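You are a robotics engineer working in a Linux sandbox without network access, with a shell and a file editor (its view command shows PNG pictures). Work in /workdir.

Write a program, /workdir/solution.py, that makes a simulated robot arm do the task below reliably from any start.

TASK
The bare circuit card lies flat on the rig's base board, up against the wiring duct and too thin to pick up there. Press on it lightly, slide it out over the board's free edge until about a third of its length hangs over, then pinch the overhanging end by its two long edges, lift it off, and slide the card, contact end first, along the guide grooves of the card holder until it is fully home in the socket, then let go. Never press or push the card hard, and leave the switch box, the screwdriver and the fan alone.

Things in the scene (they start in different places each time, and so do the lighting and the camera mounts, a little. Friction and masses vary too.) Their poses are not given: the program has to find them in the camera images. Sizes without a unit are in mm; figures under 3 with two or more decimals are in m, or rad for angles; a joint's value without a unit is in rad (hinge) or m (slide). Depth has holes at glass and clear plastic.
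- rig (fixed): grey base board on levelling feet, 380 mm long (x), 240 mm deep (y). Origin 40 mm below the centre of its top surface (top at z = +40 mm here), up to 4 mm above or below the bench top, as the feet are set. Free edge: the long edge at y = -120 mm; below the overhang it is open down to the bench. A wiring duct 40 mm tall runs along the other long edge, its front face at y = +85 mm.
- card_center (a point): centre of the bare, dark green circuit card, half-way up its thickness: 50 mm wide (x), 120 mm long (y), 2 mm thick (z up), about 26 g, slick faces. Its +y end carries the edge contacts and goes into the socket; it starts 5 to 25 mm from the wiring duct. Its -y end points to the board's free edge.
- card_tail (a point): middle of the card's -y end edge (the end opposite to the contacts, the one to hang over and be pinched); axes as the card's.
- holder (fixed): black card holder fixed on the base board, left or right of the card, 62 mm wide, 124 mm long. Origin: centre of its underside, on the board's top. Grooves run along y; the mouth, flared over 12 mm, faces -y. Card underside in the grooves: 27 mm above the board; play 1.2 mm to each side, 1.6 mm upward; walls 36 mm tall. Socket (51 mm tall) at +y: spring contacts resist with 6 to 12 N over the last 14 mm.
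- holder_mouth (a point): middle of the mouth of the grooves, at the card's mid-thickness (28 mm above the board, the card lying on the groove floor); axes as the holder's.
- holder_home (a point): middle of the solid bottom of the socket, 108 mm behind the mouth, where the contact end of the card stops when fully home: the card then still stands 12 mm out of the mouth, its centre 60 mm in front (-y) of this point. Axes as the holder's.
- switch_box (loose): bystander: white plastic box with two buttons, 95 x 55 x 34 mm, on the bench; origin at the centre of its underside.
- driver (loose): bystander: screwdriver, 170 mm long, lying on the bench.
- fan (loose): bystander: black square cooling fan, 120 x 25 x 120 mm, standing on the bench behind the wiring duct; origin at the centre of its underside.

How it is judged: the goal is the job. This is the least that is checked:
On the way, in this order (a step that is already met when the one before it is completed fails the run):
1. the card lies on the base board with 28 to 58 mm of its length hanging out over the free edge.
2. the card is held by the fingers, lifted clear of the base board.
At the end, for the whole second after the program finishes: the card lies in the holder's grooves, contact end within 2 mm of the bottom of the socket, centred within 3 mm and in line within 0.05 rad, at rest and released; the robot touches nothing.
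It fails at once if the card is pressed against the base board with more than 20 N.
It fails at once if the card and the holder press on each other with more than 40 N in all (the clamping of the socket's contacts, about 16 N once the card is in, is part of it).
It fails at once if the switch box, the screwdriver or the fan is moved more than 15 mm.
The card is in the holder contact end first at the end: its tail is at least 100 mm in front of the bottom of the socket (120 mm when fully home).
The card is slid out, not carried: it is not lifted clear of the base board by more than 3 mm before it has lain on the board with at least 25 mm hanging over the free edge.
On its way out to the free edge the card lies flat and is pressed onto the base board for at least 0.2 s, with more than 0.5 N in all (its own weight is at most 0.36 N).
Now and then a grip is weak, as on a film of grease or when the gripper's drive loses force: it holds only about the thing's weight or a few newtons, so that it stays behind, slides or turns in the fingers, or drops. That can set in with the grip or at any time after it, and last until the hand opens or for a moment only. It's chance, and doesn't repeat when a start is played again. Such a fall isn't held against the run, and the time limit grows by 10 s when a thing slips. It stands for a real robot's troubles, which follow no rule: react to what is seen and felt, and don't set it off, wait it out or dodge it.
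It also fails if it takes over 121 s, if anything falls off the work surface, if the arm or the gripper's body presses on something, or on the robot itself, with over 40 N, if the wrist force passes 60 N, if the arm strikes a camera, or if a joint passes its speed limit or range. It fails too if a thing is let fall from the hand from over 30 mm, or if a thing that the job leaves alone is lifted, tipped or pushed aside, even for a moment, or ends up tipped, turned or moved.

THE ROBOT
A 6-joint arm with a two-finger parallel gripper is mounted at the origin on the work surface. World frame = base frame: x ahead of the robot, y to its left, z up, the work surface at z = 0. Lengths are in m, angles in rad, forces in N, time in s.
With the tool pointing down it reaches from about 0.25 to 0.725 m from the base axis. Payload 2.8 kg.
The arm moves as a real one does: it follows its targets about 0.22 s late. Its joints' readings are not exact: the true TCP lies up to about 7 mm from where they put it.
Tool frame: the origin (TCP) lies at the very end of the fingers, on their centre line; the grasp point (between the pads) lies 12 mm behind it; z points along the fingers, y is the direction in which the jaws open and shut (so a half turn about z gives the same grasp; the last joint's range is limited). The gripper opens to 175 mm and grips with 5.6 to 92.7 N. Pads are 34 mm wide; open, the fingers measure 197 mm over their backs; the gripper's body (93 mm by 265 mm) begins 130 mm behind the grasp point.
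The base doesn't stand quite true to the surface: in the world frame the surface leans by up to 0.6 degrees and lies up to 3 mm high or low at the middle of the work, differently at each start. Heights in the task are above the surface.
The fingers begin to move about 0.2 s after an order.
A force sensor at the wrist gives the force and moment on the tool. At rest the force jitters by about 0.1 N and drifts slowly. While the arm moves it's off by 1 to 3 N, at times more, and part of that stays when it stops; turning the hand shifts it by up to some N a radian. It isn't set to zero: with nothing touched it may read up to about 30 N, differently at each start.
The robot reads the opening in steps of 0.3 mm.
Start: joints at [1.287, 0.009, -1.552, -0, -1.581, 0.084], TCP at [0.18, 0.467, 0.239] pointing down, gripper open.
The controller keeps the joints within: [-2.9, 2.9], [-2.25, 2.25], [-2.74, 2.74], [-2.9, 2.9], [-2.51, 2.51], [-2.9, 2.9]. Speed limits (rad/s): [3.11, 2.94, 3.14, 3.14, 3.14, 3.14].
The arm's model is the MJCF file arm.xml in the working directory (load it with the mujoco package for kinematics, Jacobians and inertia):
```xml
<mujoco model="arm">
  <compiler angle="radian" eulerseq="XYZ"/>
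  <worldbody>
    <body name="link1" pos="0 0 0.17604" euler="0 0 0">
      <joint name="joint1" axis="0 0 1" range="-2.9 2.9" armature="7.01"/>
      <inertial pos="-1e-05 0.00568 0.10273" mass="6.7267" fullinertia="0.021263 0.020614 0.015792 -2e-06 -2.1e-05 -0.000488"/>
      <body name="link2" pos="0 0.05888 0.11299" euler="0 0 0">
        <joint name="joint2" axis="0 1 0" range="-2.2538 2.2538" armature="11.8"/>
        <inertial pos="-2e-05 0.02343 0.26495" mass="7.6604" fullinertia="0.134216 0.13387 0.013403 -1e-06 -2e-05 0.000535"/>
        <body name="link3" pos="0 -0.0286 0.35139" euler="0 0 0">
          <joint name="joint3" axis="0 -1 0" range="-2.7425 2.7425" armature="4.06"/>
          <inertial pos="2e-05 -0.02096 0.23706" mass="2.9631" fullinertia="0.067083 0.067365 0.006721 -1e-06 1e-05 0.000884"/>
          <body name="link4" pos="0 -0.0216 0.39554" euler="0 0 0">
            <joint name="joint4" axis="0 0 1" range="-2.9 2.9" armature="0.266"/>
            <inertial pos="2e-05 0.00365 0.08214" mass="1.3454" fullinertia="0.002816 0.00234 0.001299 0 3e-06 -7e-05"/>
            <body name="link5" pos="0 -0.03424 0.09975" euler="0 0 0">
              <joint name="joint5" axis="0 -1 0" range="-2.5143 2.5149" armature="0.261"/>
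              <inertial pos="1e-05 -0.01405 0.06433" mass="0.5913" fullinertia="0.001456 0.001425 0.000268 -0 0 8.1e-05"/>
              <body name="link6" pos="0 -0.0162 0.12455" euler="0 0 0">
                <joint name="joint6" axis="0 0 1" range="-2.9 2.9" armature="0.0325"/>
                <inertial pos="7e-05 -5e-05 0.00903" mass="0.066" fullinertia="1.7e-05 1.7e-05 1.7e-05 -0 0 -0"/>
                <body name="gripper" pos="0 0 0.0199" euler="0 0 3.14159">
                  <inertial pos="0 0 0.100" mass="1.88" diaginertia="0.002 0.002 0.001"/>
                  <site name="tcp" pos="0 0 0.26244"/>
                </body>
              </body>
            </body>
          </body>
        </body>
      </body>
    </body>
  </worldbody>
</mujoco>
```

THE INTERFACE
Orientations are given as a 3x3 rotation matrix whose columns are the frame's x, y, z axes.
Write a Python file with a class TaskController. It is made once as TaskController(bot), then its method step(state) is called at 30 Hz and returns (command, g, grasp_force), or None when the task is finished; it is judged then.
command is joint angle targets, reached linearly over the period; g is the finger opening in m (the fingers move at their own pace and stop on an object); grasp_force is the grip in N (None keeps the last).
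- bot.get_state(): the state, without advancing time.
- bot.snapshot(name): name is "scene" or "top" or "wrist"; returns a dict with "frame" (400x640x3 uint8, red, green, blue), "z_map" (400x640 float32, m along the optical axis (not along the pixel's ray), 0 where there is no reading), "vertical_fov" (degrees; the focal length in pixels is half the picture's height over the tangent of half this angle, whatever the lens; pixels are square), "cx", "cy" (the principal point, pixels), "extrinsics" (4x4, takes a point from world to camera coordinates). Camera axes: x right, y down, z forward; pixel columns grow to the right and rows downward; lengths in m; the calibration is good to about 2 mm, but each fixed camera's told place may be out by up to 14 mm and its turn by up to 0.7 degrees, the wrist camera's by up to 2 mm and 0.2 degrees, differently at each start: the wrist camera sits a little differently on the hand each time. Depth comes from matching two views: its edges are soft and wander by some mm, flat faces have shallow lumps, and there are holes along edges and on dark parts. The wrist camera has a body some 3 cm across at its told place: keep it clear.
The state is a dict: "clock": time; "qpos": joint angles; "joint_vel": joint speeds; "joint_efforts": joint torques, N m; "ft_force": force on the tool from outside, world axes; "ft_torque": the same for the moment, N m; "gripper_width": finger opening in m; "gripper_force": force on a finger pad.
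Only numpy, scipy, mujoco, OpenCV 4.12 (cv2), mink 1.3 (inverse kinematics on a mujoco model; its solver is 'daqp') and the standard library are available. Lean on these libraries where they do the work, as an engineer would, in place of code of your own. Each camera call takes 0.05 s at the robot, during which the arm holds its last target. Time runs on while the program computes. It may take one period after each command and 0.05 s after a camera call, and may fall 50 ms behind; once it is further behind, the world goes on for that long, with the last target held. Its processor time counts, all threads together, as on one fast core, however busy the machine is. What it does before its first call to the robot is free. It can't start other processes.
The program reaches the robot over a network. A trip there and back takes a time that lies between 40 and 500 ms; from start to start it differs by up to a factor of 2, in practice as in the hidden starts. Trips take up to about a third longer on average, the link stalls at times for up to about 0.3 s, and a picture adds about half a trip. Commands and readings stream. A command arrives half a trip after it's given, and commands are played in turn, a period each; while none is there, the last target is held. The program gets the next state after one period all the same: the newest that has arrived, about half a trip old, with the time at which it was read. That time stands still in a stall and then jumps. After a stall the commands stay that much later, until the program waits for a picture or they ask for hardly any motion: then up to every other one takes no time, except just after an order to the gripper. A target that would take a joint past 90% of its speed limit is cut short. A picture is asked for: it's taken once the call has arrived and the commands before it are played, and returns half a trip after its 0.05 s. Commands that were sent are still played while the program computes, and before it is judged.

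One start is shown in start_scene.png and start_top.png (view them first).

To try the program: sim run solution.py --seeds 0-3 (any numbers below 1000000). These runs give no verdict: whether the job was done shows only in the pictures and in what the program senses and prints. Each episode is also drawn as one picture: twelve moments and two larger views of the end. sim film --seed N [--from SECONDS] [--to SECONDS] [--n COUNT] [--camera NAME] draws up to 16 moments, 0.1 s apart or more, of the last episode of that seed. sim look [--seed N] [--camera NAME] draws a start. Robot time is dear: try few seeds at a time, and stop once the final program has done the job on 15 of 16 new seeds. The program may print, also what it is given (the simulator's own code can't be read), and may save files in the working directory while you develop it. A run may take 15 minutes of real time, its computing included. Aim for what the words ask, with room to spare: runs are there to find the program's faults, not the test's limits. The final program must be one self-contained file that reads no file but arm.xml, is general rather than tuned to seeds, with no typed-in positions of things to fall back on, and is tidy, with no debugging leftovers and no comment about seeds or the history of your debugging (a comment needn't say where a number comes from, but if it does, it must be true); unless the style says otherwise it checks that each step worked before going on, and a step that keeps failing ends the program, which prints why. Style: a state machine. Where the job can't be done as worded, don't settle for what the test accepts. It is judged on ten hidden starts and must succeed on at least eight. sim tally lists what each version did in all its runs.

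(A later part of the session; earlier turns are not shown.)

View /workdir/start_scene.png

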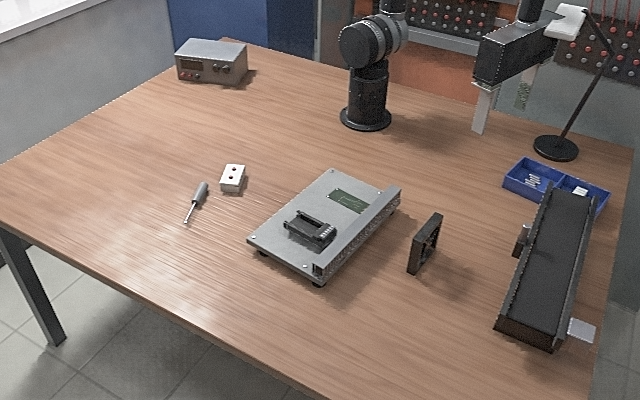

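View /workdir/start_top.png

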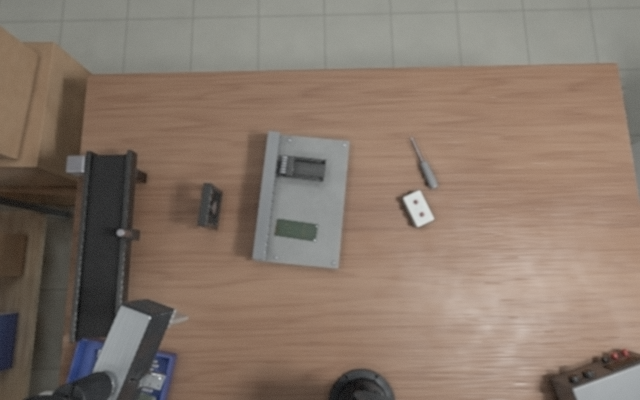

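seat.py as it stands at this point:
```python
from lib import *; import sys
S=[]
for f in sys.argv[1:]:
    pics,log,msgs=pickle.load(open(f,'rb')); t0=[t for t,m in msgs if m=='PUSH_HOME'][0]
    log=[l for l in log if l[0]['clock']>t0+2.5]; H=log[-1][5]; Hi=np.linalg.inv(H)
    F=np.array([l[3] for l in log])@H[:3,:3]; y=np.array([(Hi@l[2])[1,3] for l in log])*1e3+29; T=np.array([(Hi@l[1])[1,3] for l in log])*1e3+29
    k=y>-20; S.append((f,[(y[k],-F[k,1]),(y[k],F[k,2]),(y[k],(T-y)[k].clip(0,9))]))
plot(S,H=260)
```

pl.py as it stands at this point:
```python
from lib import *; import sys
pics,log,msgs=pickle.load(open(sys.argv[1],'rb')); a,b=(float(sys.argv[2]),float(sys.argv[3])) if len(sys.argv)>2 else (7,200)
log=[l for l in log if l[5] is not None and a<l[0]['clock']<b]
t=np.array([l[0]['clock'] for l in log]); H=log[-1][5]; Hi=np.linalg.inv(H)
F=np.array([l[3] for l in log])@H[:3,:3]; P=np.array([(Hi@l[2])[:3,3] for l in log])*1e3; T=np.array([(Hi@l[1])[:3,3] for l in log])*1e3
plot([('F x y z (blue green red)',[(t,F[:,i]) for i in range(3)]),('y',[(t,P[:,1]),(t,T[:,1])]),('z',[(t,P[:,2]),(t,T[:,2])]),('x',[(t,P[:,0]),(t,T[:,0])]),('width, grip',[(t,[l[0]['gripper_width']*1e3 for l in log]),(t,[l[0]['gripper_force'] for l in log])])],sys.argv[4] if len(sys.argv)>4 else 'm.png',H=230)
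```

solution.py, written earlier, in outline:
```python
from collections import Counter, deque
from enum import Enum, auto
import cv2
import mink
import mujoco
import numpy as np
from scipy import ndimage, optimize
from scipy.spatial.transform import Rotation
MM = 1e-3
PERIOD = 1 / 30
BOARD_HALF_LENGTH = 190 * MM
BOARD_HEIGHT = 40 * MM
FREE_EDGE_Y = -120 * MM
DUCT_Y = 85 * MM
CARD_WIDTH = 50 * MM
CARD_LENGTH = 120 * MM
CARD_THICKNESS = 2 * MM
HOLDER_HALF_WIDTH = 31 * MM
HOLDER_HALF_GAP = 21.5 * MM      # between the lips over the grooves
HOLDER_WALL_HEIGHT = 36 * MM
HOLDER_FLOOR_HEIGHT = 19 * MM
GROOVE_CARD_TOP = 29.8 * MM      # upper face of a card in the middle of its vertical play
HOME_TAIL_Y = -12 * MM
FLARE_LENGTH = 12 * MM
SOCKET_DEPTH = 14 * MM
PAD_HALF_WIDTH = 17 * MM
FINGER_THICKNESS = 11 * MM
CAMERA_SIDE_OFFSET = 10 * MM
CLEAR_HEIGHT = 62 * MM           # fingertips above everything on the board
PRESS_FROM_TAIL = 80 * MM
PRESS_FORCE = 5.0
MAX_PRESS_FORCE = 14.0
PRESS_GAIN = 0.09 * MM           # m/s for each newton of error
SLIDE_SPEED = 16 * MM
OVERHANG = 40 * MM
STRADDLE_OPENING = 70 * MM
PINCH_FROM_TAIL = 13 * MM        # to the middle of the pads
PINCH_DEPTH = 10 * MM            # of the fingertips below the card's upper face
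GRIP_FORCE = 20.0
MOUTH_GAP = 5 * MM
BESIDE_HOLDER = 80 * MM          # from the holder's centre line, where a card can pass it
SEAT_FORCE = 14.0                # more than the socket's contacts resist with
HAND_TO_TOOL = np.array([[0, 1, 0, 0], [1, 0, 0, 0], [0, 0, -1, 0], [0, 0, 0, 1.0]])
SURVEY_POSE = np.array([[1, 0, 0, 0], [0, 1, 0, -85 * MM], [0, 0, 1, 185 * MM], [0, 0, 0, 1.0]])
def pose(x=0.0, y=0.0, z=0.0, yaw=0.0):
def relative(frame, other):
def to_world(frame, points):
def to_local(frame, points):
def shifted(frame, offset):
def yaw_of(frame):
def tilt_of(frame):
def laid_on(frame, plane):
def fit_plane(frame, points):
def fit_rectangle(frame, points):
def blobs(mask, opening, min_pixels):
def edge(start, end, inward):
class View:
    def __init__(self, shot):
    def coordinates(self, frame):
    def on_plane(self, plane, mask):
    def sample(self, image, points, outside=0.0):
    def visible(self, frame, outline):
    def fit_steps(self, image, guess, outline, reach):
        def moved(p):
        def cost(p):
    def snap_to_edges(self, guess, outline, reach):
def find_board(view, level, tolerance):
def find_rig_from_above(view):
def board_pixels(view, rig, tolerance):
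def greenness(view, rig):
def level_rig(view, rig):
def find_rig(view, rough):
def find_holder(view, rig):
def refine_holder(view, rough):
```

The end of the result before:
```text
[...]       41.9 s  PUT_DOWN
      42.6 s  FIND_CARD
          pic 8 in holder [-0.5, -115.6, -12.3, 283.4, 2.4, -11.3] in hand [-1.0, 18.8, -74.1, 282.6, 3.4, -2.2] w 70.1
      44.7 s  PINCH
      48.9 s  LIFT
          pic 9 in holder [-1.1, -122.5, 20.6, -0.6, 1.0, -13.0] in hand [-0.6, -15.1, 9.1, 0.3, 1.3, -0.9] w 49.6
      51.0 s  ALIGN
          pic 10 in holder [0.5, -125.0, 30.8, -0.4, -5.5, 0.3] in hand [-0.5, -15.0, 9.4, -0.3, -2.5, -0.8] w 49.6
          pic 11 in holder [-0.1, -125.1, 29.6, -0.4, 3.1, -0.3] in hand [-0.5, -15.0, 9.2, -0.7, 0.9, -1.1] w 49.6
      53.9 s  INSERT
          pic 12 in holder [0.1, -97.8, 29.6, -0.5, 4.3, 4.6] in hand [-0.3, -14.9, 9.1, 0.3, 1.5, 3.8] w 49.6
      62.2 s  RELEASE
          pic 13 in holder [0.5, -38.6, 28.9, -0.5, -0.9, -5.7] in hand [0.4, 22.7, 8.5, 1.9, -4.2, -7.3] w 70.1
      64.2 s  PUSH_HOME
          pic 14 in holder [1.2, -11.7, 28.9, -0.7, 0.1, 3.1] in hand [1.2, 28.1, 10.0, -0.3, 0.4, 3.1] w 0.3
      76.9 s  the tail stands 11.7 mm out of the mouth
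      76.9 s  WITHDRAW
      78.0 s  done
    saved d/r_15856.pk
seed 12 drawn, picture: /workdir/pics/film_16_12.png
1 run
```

```bash
cd /workdir; sim film --seed 11 --from 35.7 --to 37.2 --n 16 --camera wrist; sim film --seed 10 --from 33.6 --to 35.1 --n 16 --camera wrist; python - <<'E'
from solution import *
import pickle,glob
for f in sorted(glob.glob('d/r_*')):
    p=pickle.load(open(f,'rb'))[0][3]; h=relative(p['rig'],p['holder']); print(f,np.round(h[:2,3]*1e3,1),round(yaw_of(h),3),np.round(p['rig'][:3,3],3),round(yaw_of(p['rig']),2))
E
ls -t pics | head -3
```

```bash
cd /workdir; sed -n '/^class TaskController/,$p' solution.py
```

```text
picture: /workdir/pics/part_0_11.png
picture: /workdir/pics/part_1_10.png
d/r_13637.pk [-83.3 -56.7] -0.024 [0.598 0.114 0.046] -0.1
d/r_14706.pk [ 93.3 -49.7] 0.0 [0.568 0.14  0.043] -0.14
d/r_15856.pk [-85.2 -56. ] 0.009 [0.571 0.184 0.044] -0.1
d/r_5102.pk [-77.4 -45.7] -0.048 [0.586 0.119 0.044] -0.15
d/r_5103.pk [-88.  -52.9] -0.013 [0.582 0.182 0.039] 0.11
d/r_7304.pk [-92.3 -52.3] 0.002 [0.564 0.118 0.045] 0.01
d/r_7305.pk [-82.8 -48. ] -0.038 [0.573 0.122 0.046] -0.12
d/r_7309.pk [ 70.  -44.4] -0.022 [0.594 0.171 0.044] -0.07
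d/r_7311.pk [-80. -53.] -0.001 [0.599 0.143 0.048] -0.12
d/r_9005.pk [ 89.3 -59. ] 0.033 [0.583 0.127 0.044] -0.04
d/r_9008.pk [-89.4 -45.3] -0.02 [0.586 0.176 0.048] -0.08
part_1_10.png
part_0_11.png
film_16_12.png
```

```text
class TaskController:
    MAX_VISITS = 5

    def __init__(self, bot):
        self.bot = bot
        self.arm = Arm(bot.get_state())
        self.rig = self.holder = self.card = None
        self.pinched = None
        self.trouble = ""
        self.handlers = {
            State.LOCATE_RIG: self.locate_rig,
            State.SURVEY: self.survey,
            State.MEASURE_HOLDER: self.measure_holder,
            State.FIND_CARD: self.find_card,
            State.SLIDE_OUT: self.slide_out,
            State.PINCH: self.pinch,
            State.LIFT: self.lift,
            State.ALIGN: self.align,
            State.INSERT: self.insert,
            State.RELEASE: self.release,
            State.PUSH_HOME: self.push_home,
            State.PUT_DOWN: self.put_down,
            State.WITHDRAW: self.withdraw,
        }
        self.machine = self.run()

    def step(self, state):
        self.arm.sense(state)
        try:
            next(self.machine)
        except StopIteration:
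            return None
        except StepFailed as failure:
            self.report(f"giving up: {failure}")
            return None
        return self.arm.command()

    def run(self):
        """Each state's handler moves the arm, checks the result and returns the next state."""
        state, visits = State.LOCATE_RIG, Counter()
        while state is not State.DONE:
            visits[state] += 1
            if visits[state] > self.MAX_VISITS:
                raise StepFailed(f"{state.name} was tried {self.MAX_VISITS} times; {self.trouble}")
            self.report(state.name)
            state = yield from self.handlers[state]()
        self.report("done")

    def report(self, message):
        print(f"{self.arm.clock:6.1f} s  {message}")

    def recover(self, state, trouble):
        self.trouble = trouble
        self.report(trouble)
        return state

    # Sensing

    def picture(self):
        yield from self.arm.settle()
        view = View(self.bot.snapshot("wrist"))
        self.arm.sense(self.bot.get_state())
        return view

    def look(self):
        """Take a wrist picture; level the rig and the holder to it and find the card in it."""
        view = yield from self.picture()
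        self.rig = level_rig(view, self.rig)
        self.holder = laid_on(self.holder, self.rig)
        self.card = find_card(view, self.rig, self.holder, self.arm.hand, self.arm.width)
        return view

    def overhang(self):
        return FREE_EDGE_Y - relative(self.rig, self.card)[1, 3]

    def card_lies_on_board(self):
        local = relative(self.rig, self.card)
        return abs(local[2, 3] - CARD_THICKNESS) < 3 * MM and tilt_of(local) < 0.06

    def tip(self):
        """The card's contact end in the holder's frame."""
        return to_world(relative(self.holder, self.card), [0, CARD_LENGTH, 0])

    def card_in_grooves(self):
        """The card passes the inner end of the flare at the height of the grooves, about level."""
        if self.card is None:
            return False
        local = relative(self.holder, self.card)
        x, _, z = to_world(local, [0, FLARE_LENGTH - local[1, 3], 0])
        return (self.tip()[1] > FLARE_LENGTH and abs(x) < 3 * MM
                and abs(z - GROOVE_CARD_TOP) < 3 * MM and tilt_of(local) < 0.12)

    def card_leans_on_holder(self):
        x, y, z = self.tip()
        return (abs(x) < HOLDER_HALF_WIDTH + CARD_WIDTH / 2 and y > -2 * MM and z > 10 * MM
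                and tilt_of(relative(self.rig, self.card)) < 0.45)

    def card_lost(self):
        return self.arm.width < CARD_WIDTH - 5 * MM

    def card_held_well(self):
        """The card is seen between the fingers, about as it was pinched."""
        if self.card is None or self.card_lost():
            return False
        local = relative(self.arm.hand, self.card)
        return (tilt_of(local) < 0.05 and abs(yaw_of(local)) < 0.06
                and np.abs(local[:3, 3] - self.pinched[:3, 3]).max() < 5 * MM)

    # Placing the hand

    def fingers_clear(self, hand):
        """The open fingertips are clear of the bench, and above the board or beyond its edge."""
        reach = STRADDLE_OPENING / 2 + FINGER_THICKNESS
        corners = [[x, y, 0] for x in (-reach, reach) for y in (-PAD_HALF_WIDTH, PAD_HALF_WIDTH)]
        _, y, z = to_world(relative(self.rig, hand), corners).T
        return (z.min() > 8 * MM - BOARD_HEIGHT
                and (z.min() > 3.5 * MM or y.max() < FREE_EDGE_Y - 4 * MM))

    def choose_grasp(self):
        """The fullest pinch on the card's tail that there is room for, or None."""
        card = self.card
        if self.card_lies_on_board():
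            card = laid_on(card, self.rig) @ pose(z=CARD_THICKNESS)
        for back in np.arange(0, 13, 2) * MM:
            for depth in (PINCH_DEPTH, PINCH_DEPTH - 4 * MM):
                grasp = card @ pose(y=PINCH_FROM_TAIL - back, z=-depth)
                if self.fingers_clear(grasp):
                    return grasp
        return None

    def back_out_of_holder(self):
        """Draw the held card straight back if its contact end is at or in the mouth."""
        x, y, _ = self.tip()
        if abs(x) < BESIDE_HOLDER - 15 * MM and y > -MOUTH_GAP + 2 * MM:
            back = -(y + MOUTH_GAP) * self.holder[:3, 1]
            yield from self.arm.move(shifted(self.arm.target, back), speed=0.025)

    def hand_for(self, card):
        """The hand pose that brings the held card to a pose."""
        return card @ relative(self.card, self.arm.hand)

    def rise(self, height):
        below = height - relative(self.rig, self.arm.target)[2, 3]
        if below > 0:
            yield from self.arm.move(shifted(self.arm.target, below * self.rig[:3, 2]))

    # States

    def locate_rig(self):
        self.rig = find_rig_from_above(View(self.bot.snapshot("top")))
        yield
        if self.rig is None:
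            return self.recover(State.LOCATE_RIG, "the top camera does not show the rig")
        return State.SURVEY

    def survey(self):
        yield from self.arm.move(self.rig @ SURVEY_POSE, speed=0.22)
        view = yield from self.picture()
        rig = find_rig(view, self.rig)
        if rig is None:
            return self.recover(State.LOCATE_RIG, "the wrist camera does not show the board")
        self.rig, self.holder = rig, find_holder(view, rig)
        if self.holder is None:
            return self.recover(State.SURVEY, "the holder is not seen on the board")
        return State.MEASURE_HOLDER

    def measure_holder(self):
        self.arm.opening = 0.0
        yield from self.arm.move(self.holder @ pose(-CAMERA_SIDE_OFFSET, -45 * MM, CLEAR_HEIGHT))
        view = yield from self.look()
        holder = refine_holder(view, self.holder)
        if holder is None:
            return self.recover(State.SURVEY, "the holder's walls are not seen clearly")
        self.holder = holder
        if self.card is None or not self.card_lies_on_board():
            return State.FIND_CARD
        return self.next_for_lying_card()

    def find_card(self):
        """With nothing in the hand, look for the card and choose what to do with it."""
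        yield from self.rise(CLEAR_HEIGHT)
        viewpoints = [self.rig @ SURVEY_POSE @ pose(y=-25 * MM)]
        if self.card is not None:
            x, y = relative(self.rig, self.card)[:2, 3]
            viewpoints.insert(0, self.rig @ pose(x, y - 25 * MM, CLEAR_HEIGHT))
        for viewpoint in viewpoints:
            yield from self.arm.move(viewpoint)
            yield from self.look()
            if self.card is not None:
                break
        else:
            return self.recover(State.FIND_CARD, "the card is not seen")
        if self.card_in_grooves():
            return State.PUSH_HOME
        if self.card_lies_on_board():
            return self.next_for_lying_card()
        if self.card_leans_on_holder():
            return State.PINCH
        return self.recover(State.FIND_CARD, "the card is neither on the board nor on the holder")

    def next_for_lying_card(self):
        overhang = self.overhang()
        self.report(f"the card's overhang is {overhang / MM:.0f} mm")
        if overhang > OVERHANG - 7 * MM and self.choose_grasp() is not None:
            return State.PINCH
        return State.SLIDE_OUT

    def slide_out(self):
        """Touch down on the card with shut fingers and drag it out under a light, regulated force.

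        A joint that reverses in contact sticks for some mm of travel, which upsets the force. So
        the hand keeps moving towards, or away from, the robot's base from before it touches down.
        """
        arm, up, along = self.arm, self.rig[:3, 2], -self.rig[:3, 1]
        distance = max(OVERHANG - self.overhang(), 3 * MM)
        press = laid_on(self.card, self.rig) @ pose(y=PRESS_FROM_TAIL, z=CARD_THICKNESS)

        def radial(point):
            outward = point * [1, 1, 0]
            outward -= (outward @ up) * up
            return outward / np.linalg.norm(outward)

        sense = np.copysign(1, radial(press[:3, 3] + along * distance / 2) @ along)
        landing = -up + 0.5 * sense * radial(press[:3, 3]) + 0.5 * along
        arm.opening = 0.0
        yield from arm.move(shifted(press, CLEAR_HEIGHT * up - 5 * MM * landing - 7 * MM * up))
        yield from arm.fingers_done()
        yield from arm.move(shifted(press, -10 * MM * landing))
        yield from arm.move(shifted(press, -5 * MM * landing), speed=0.01)
        yield from arm.settle()
        yield from arm.zero_force()
        missed = yield from arm.creep(landing / np.linalg.norm(landing), 16 * MM, 2.2 * MM, 1.2 * MM,
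                                      stop=lambda: arm.force @ up > 1.5)
        if missed or arm.force @ up < 1.5:
            return self.recover(State.FIND_CARD, "the fingers did not touch down on the card")

        end = arm.target[:3, 3] @ along + distance
        speed = 0.0
        while (left := end - arm.target[:3, 3] @ along) > 0:
            pressing = arm.force @ up
            if pressing > MAX_PRESS_FORCE or abs(arm.force @ along) > MAX_PRESS_FORCE:
                return self.recover(State.FIND_CARD, "the force on the sliding card grew too high")
            speed = min(speed + 20 * MM * PERIOD, SLIDE_SPEED, 3 * MM + 2 * left)
            side = sense * radial(arm.target[:3, 3])
            heading = along + max(0, 0.1 - along @ side) * side
            rising = PRESS_GAIN * (pressing - PRESS_FORCE)
            arm.target = shifted(arm.target, (speed * heading + rising * up) * PERIOD)
            yield
        yield from arm.move(shifted(arm.target, 12 * MM * up))
        self.card = shifted(self.card, distance * along)
        return State.FIND_CARD

    def pinch(self):
        arm = self.arm
        grasp = self.choose_grasp()
        if grasp is None:
            return self.recover(State.FIND_CARD, "there is no room for the fingers at the card's tail")
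        arm.opening = STRADDLE_OPENING
        yield from arm.move(grasp @ pose(z=PINCH_DEPTH + 14 * MM))
        yield from arm.fingers_done()
        yield from arm.settle(1.5 * MM)
        yield from arm.zero_force()
        if not (yield from arm.move(grasp, speed=0.02, stop=lambda: arm.force[2] > 6)):
            return self.recover(State.FIND_CARD, "a finger met something on its way down")
        yield from arm.settle()
        yield from arm.set_fingers(CARD_WIDTH - 15 * MM)
        if abs(arm.width - CARD_WIDTH) > 4 * MM:
            yield from arm.set_fingers(STRADDLE_OPENING)
            return self.recover(State.FIND_CARD, "the fingers did not close on the card's edges")
        self.pinched = relative(arm.hand, self.card)
        return State.LIFT

    def lift(self):
        arm = self.arm
        if self.card_lies_on_board():
            goal = arm.target @ pose(z=GROOVE_CARD_TOP - CARD_THICKNESS)
        else:
            heading = yaw_of(relative(self.holder, self.card))
            goal = self.hand_for(self.holder @ pose(*self.tip(), heading) @ pose(y=-CARD_LENGTH))
        yield from arm.move(goal, speed=0.035)
        yield from self.look()
        if not self.card_held_well():
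            return self.recover(State.PUT_DOWN, "the card did not come up level in the fingers")
        return State.INSERT if self.card_in_grooves() else State.ALIGN

    def align(self):
        """Bring the contact end in front of the mouth and correct until a picture confirms it."""
        arm = self.arm
        before_mouth = pose(y=-CARD_LENGTH - MOUTH_GAP, z=GROOVE_CARD_TOP)
        in_hand = relative(self.card, arm.hand)
        yield from self.back_out_of_holder()
        x = relative(self.holder, self.card)[0, 3]
        for side in (np.clip(x, -BESIDE_HOLDER, BESIDE_HOLDER), 0):
            goal = self.holder @ pose(x=side) @ before_mouth @ in_hand
            if not (yield from arm.move(goal, speed=0.08, stop=self.card_lost)):
                return self.recover(State.PUT_DOWN, "the card fell out of the fingers")
        for _ in range(5):
            yield from self.look()
            if not self.card_held_well():
                return self.recover(State.PUT_DOWN, "the card has slipped in the fingers")
            error = relative(self.holder @ before_mouth, self.card)
            tail_and_tip = to_world(error, [[0, 0, 0], [0, CARD_LENGTH, 0]])
            if np.abs(tail_and_tip[:, [0, 2]]).max() < 0.8 * MM:
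                return State.INSERT
            yield from arm.move(self.hand_for(self.holder @ before_mouth))
            yield from arm.wait(0.4)
        return self.recover(State.PUT_DOWN, "the card does not stay in line with the grooves")

    def insert(self):
        """Feed the card into the grooves until the pads are close to the mouth."""
        arm, forward = self.arm, self.holder[:3, 1]

        def blocked():
            return self.card_lost() or np.linalg.norm(arm.force) > 6

        yield from arm.zero_force()
        entry = max(FLARE_LENGTH + 10 * MM - self.tip()[1], 2 * MM)
        if not (yield from arm.creep(forward, entry, 10 * MM, 4 * MM, blocked)):
            yield from arm.relax(forward, 4 * MM)
        yield from self.look()
        if not self.card_in_grooves():
            retry = State.ALIGN if self.card_held_well() else State.PUT_DOWN
            return self.recover(retry, "the card did not enter the grooves")
        room = -relative(self.holder, arm.target)[1, 3] - PAD_HALF_WIDTH - 6 * MM
        if not (yield from arm.creep(forward, room, 18 * MM, 10 * MM, blocked)):
            self.report("the card drags in the grooves")
            yield from arm.relax(forward, 0)
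        return State.RELEASE

    def release(self):
        """Open and back away behind the tail: the pads are wider than the part that stays out."""
        arm = self.arm
        yield from arm.set_fingers(STRADDLE_OPENING)
        yield from arm.move(arm.target @ pose(y=-PINCH_FROM_TAIL - PAD_HALF_WIDTH - 8 * MM))
        yield from self.look()
        if not self.card_in_grooves():
            return self.recover(State.FIND_CARD, "the card did not stay in the grooves")
        return State.PUSH_HOME

    def push_home(self):
        """Push the tail home with the shut fingers, then check how far it stands out."""
        arm, forward = self.arm, self.holder[:3, 1]
        _, tail_y, tail_z = relative(self.holder, self.card)[:3, 3]
        start = self.holder @ pose(y=tail_y - PAD_HALF_WIDTH - 7 * MM,
                                   z=max(tail_z - PINCH_DEPTH, 4 * MM))
        above = relative(start, arm.target)[2, 3]
        if above > 10 * MM:
            yield from arm.move(start @ pose(z=above))
        yield from arm.move(start)
        yield from arm.set_fingers(0.0)
        yield from arm.settle()
        yield from arm.zero_force()

        free_travel = HOME_TAIL_Y - SOCKET_DEPTH - tail_y + 7 * MM
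        if free_travel > 2 * MM:
            yield from arm.creep(forward, free_travel, 14 * MM, 7 * MM,
                                 stop=lambda: -arm.force @ forward > 4)
        yield from self.seat(forward)
        yield from arm.relax(forward, 12 * MM)

        yield from self.look()
        if not self.card_in_grooves():
            return self.recover(State.FIND_CARD, "the card is not seen in the grooves")
        tail_y = relative(self.holder, self.card)[1, 3]
        self.report(f"the tail stands {-tail_y / MM:.1f} mm out of the mouth")
        if tail_y < HOME_TAIL_Y - 1.5 * MM:
            return self.recover(State.PUSH_HOME, "the card is not fully home")
        return State.WITHDRAW

    def seat(self, forward):
        """Advance on a short lead, lengthened only while the hand has all but stopped.

        The contacts resist most while they spread, then evenly; once past them, a rise above
        that even resistance is the bottom of the socket.
        """
        arm, places = self.arm, deque(maxlen=12)
        extra_lead, limit, first_touch = 0.0, SEAT_FORCE, np.inf
        for _ in range(round(15 / PERIOD)):
            resistance = -arm.force @ forward
            place = relative(self.holder, arm.hand)[1, 3] + PAD_HALF_WIDTH
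            places.append(place)
            if resistance > 2.5:
                first_touch = min(first_touch, place)
            if place > first_touch + 5.5 * MM:
                limit = min(limit, max(resistance, 4) + 3.5)
            slow = len(places) == places.maxlen and place - places[0] < 0.4 * MM
            if resistance > (limit if slow else limit + 2) or place > HOME_TAIL_Y + 9 * MM:
                return
            extra_lead = max(0, extra_lead + (0.8 if slow else -0.8) * MM * PERIOD)
            max_lead = (2.5 if place < first_touch else 1.3) * MM + extra_lead
            step = np.clip(max_lead - arm.lead @ forward, 0, 5 * MM * PERIOD)
            arm.target = shifted(arm.target, step * forward)
            yield

    def put_down(self):
        """After a slip, lay the card back over the free edge and let go, to pinch it afresh."""
        arm = self.arm
        if self.card is not None and not self.card_lost() and not self.card_lies_on_board():
            tail = relative(arm.hand, self.card)[:3, 3]
            yield from self.back_out_of_holder()
            x = relative(self.holder, arm.target)[0, 3]
            if abs(x) < BESIDE_HOLDER:
                room = -np.sign(relative(self.rig, self.holder)[0, 3])
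                aside = (room * BESIDE_HOLDER - x) * self.holder[:3, 0]
                yield from arm.move(shifted(arm.target, aside), speed=0.06, stop=self.card_lost)
            x, _, z = relative(self.rig, arm.target)[:3, 3]
            place = self.rig @ pose(x, FREE_EDGE_Y - OVERHANG - tail[1])
            low = place @ pose(z=CARD_THICKNESS + MM - min(tail[2], PINCH_DEPTH))
            if not self.fingers_clear(low):
                low = place @ pose(z=4 * MM)
            if not self.card_lost():
                yield from arm.move(place @ pose(z=z), speed=0.05)
                yield from arm.zero_force()
                yield from arm.move(low, speed=0.025, stop=lambda: arm.force[2] > 7)
                yield from arm.settle(timeout=0.8)
        self.card = arm.target @ pose(y=-PINCH_FROM_TAIL)
        yield from arm.set_fingers(STRADDLE_OPENING)
        return State.FIND_CARD

    def withdraw(self):
        yield from self.rise(CLEAR_HEIGHT)
        yield from self.arm.settle(2 * MM)
        return State.DONE
```

View /workdir/pics/part_0_11.png

View /workdir/pics/film_14_10.png

```bash
cd /workdir; python seat.py d/r_15856.pk; python pl.py d/r_15856.pk 64 78 m2.png
```

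View /workdir/m2.png

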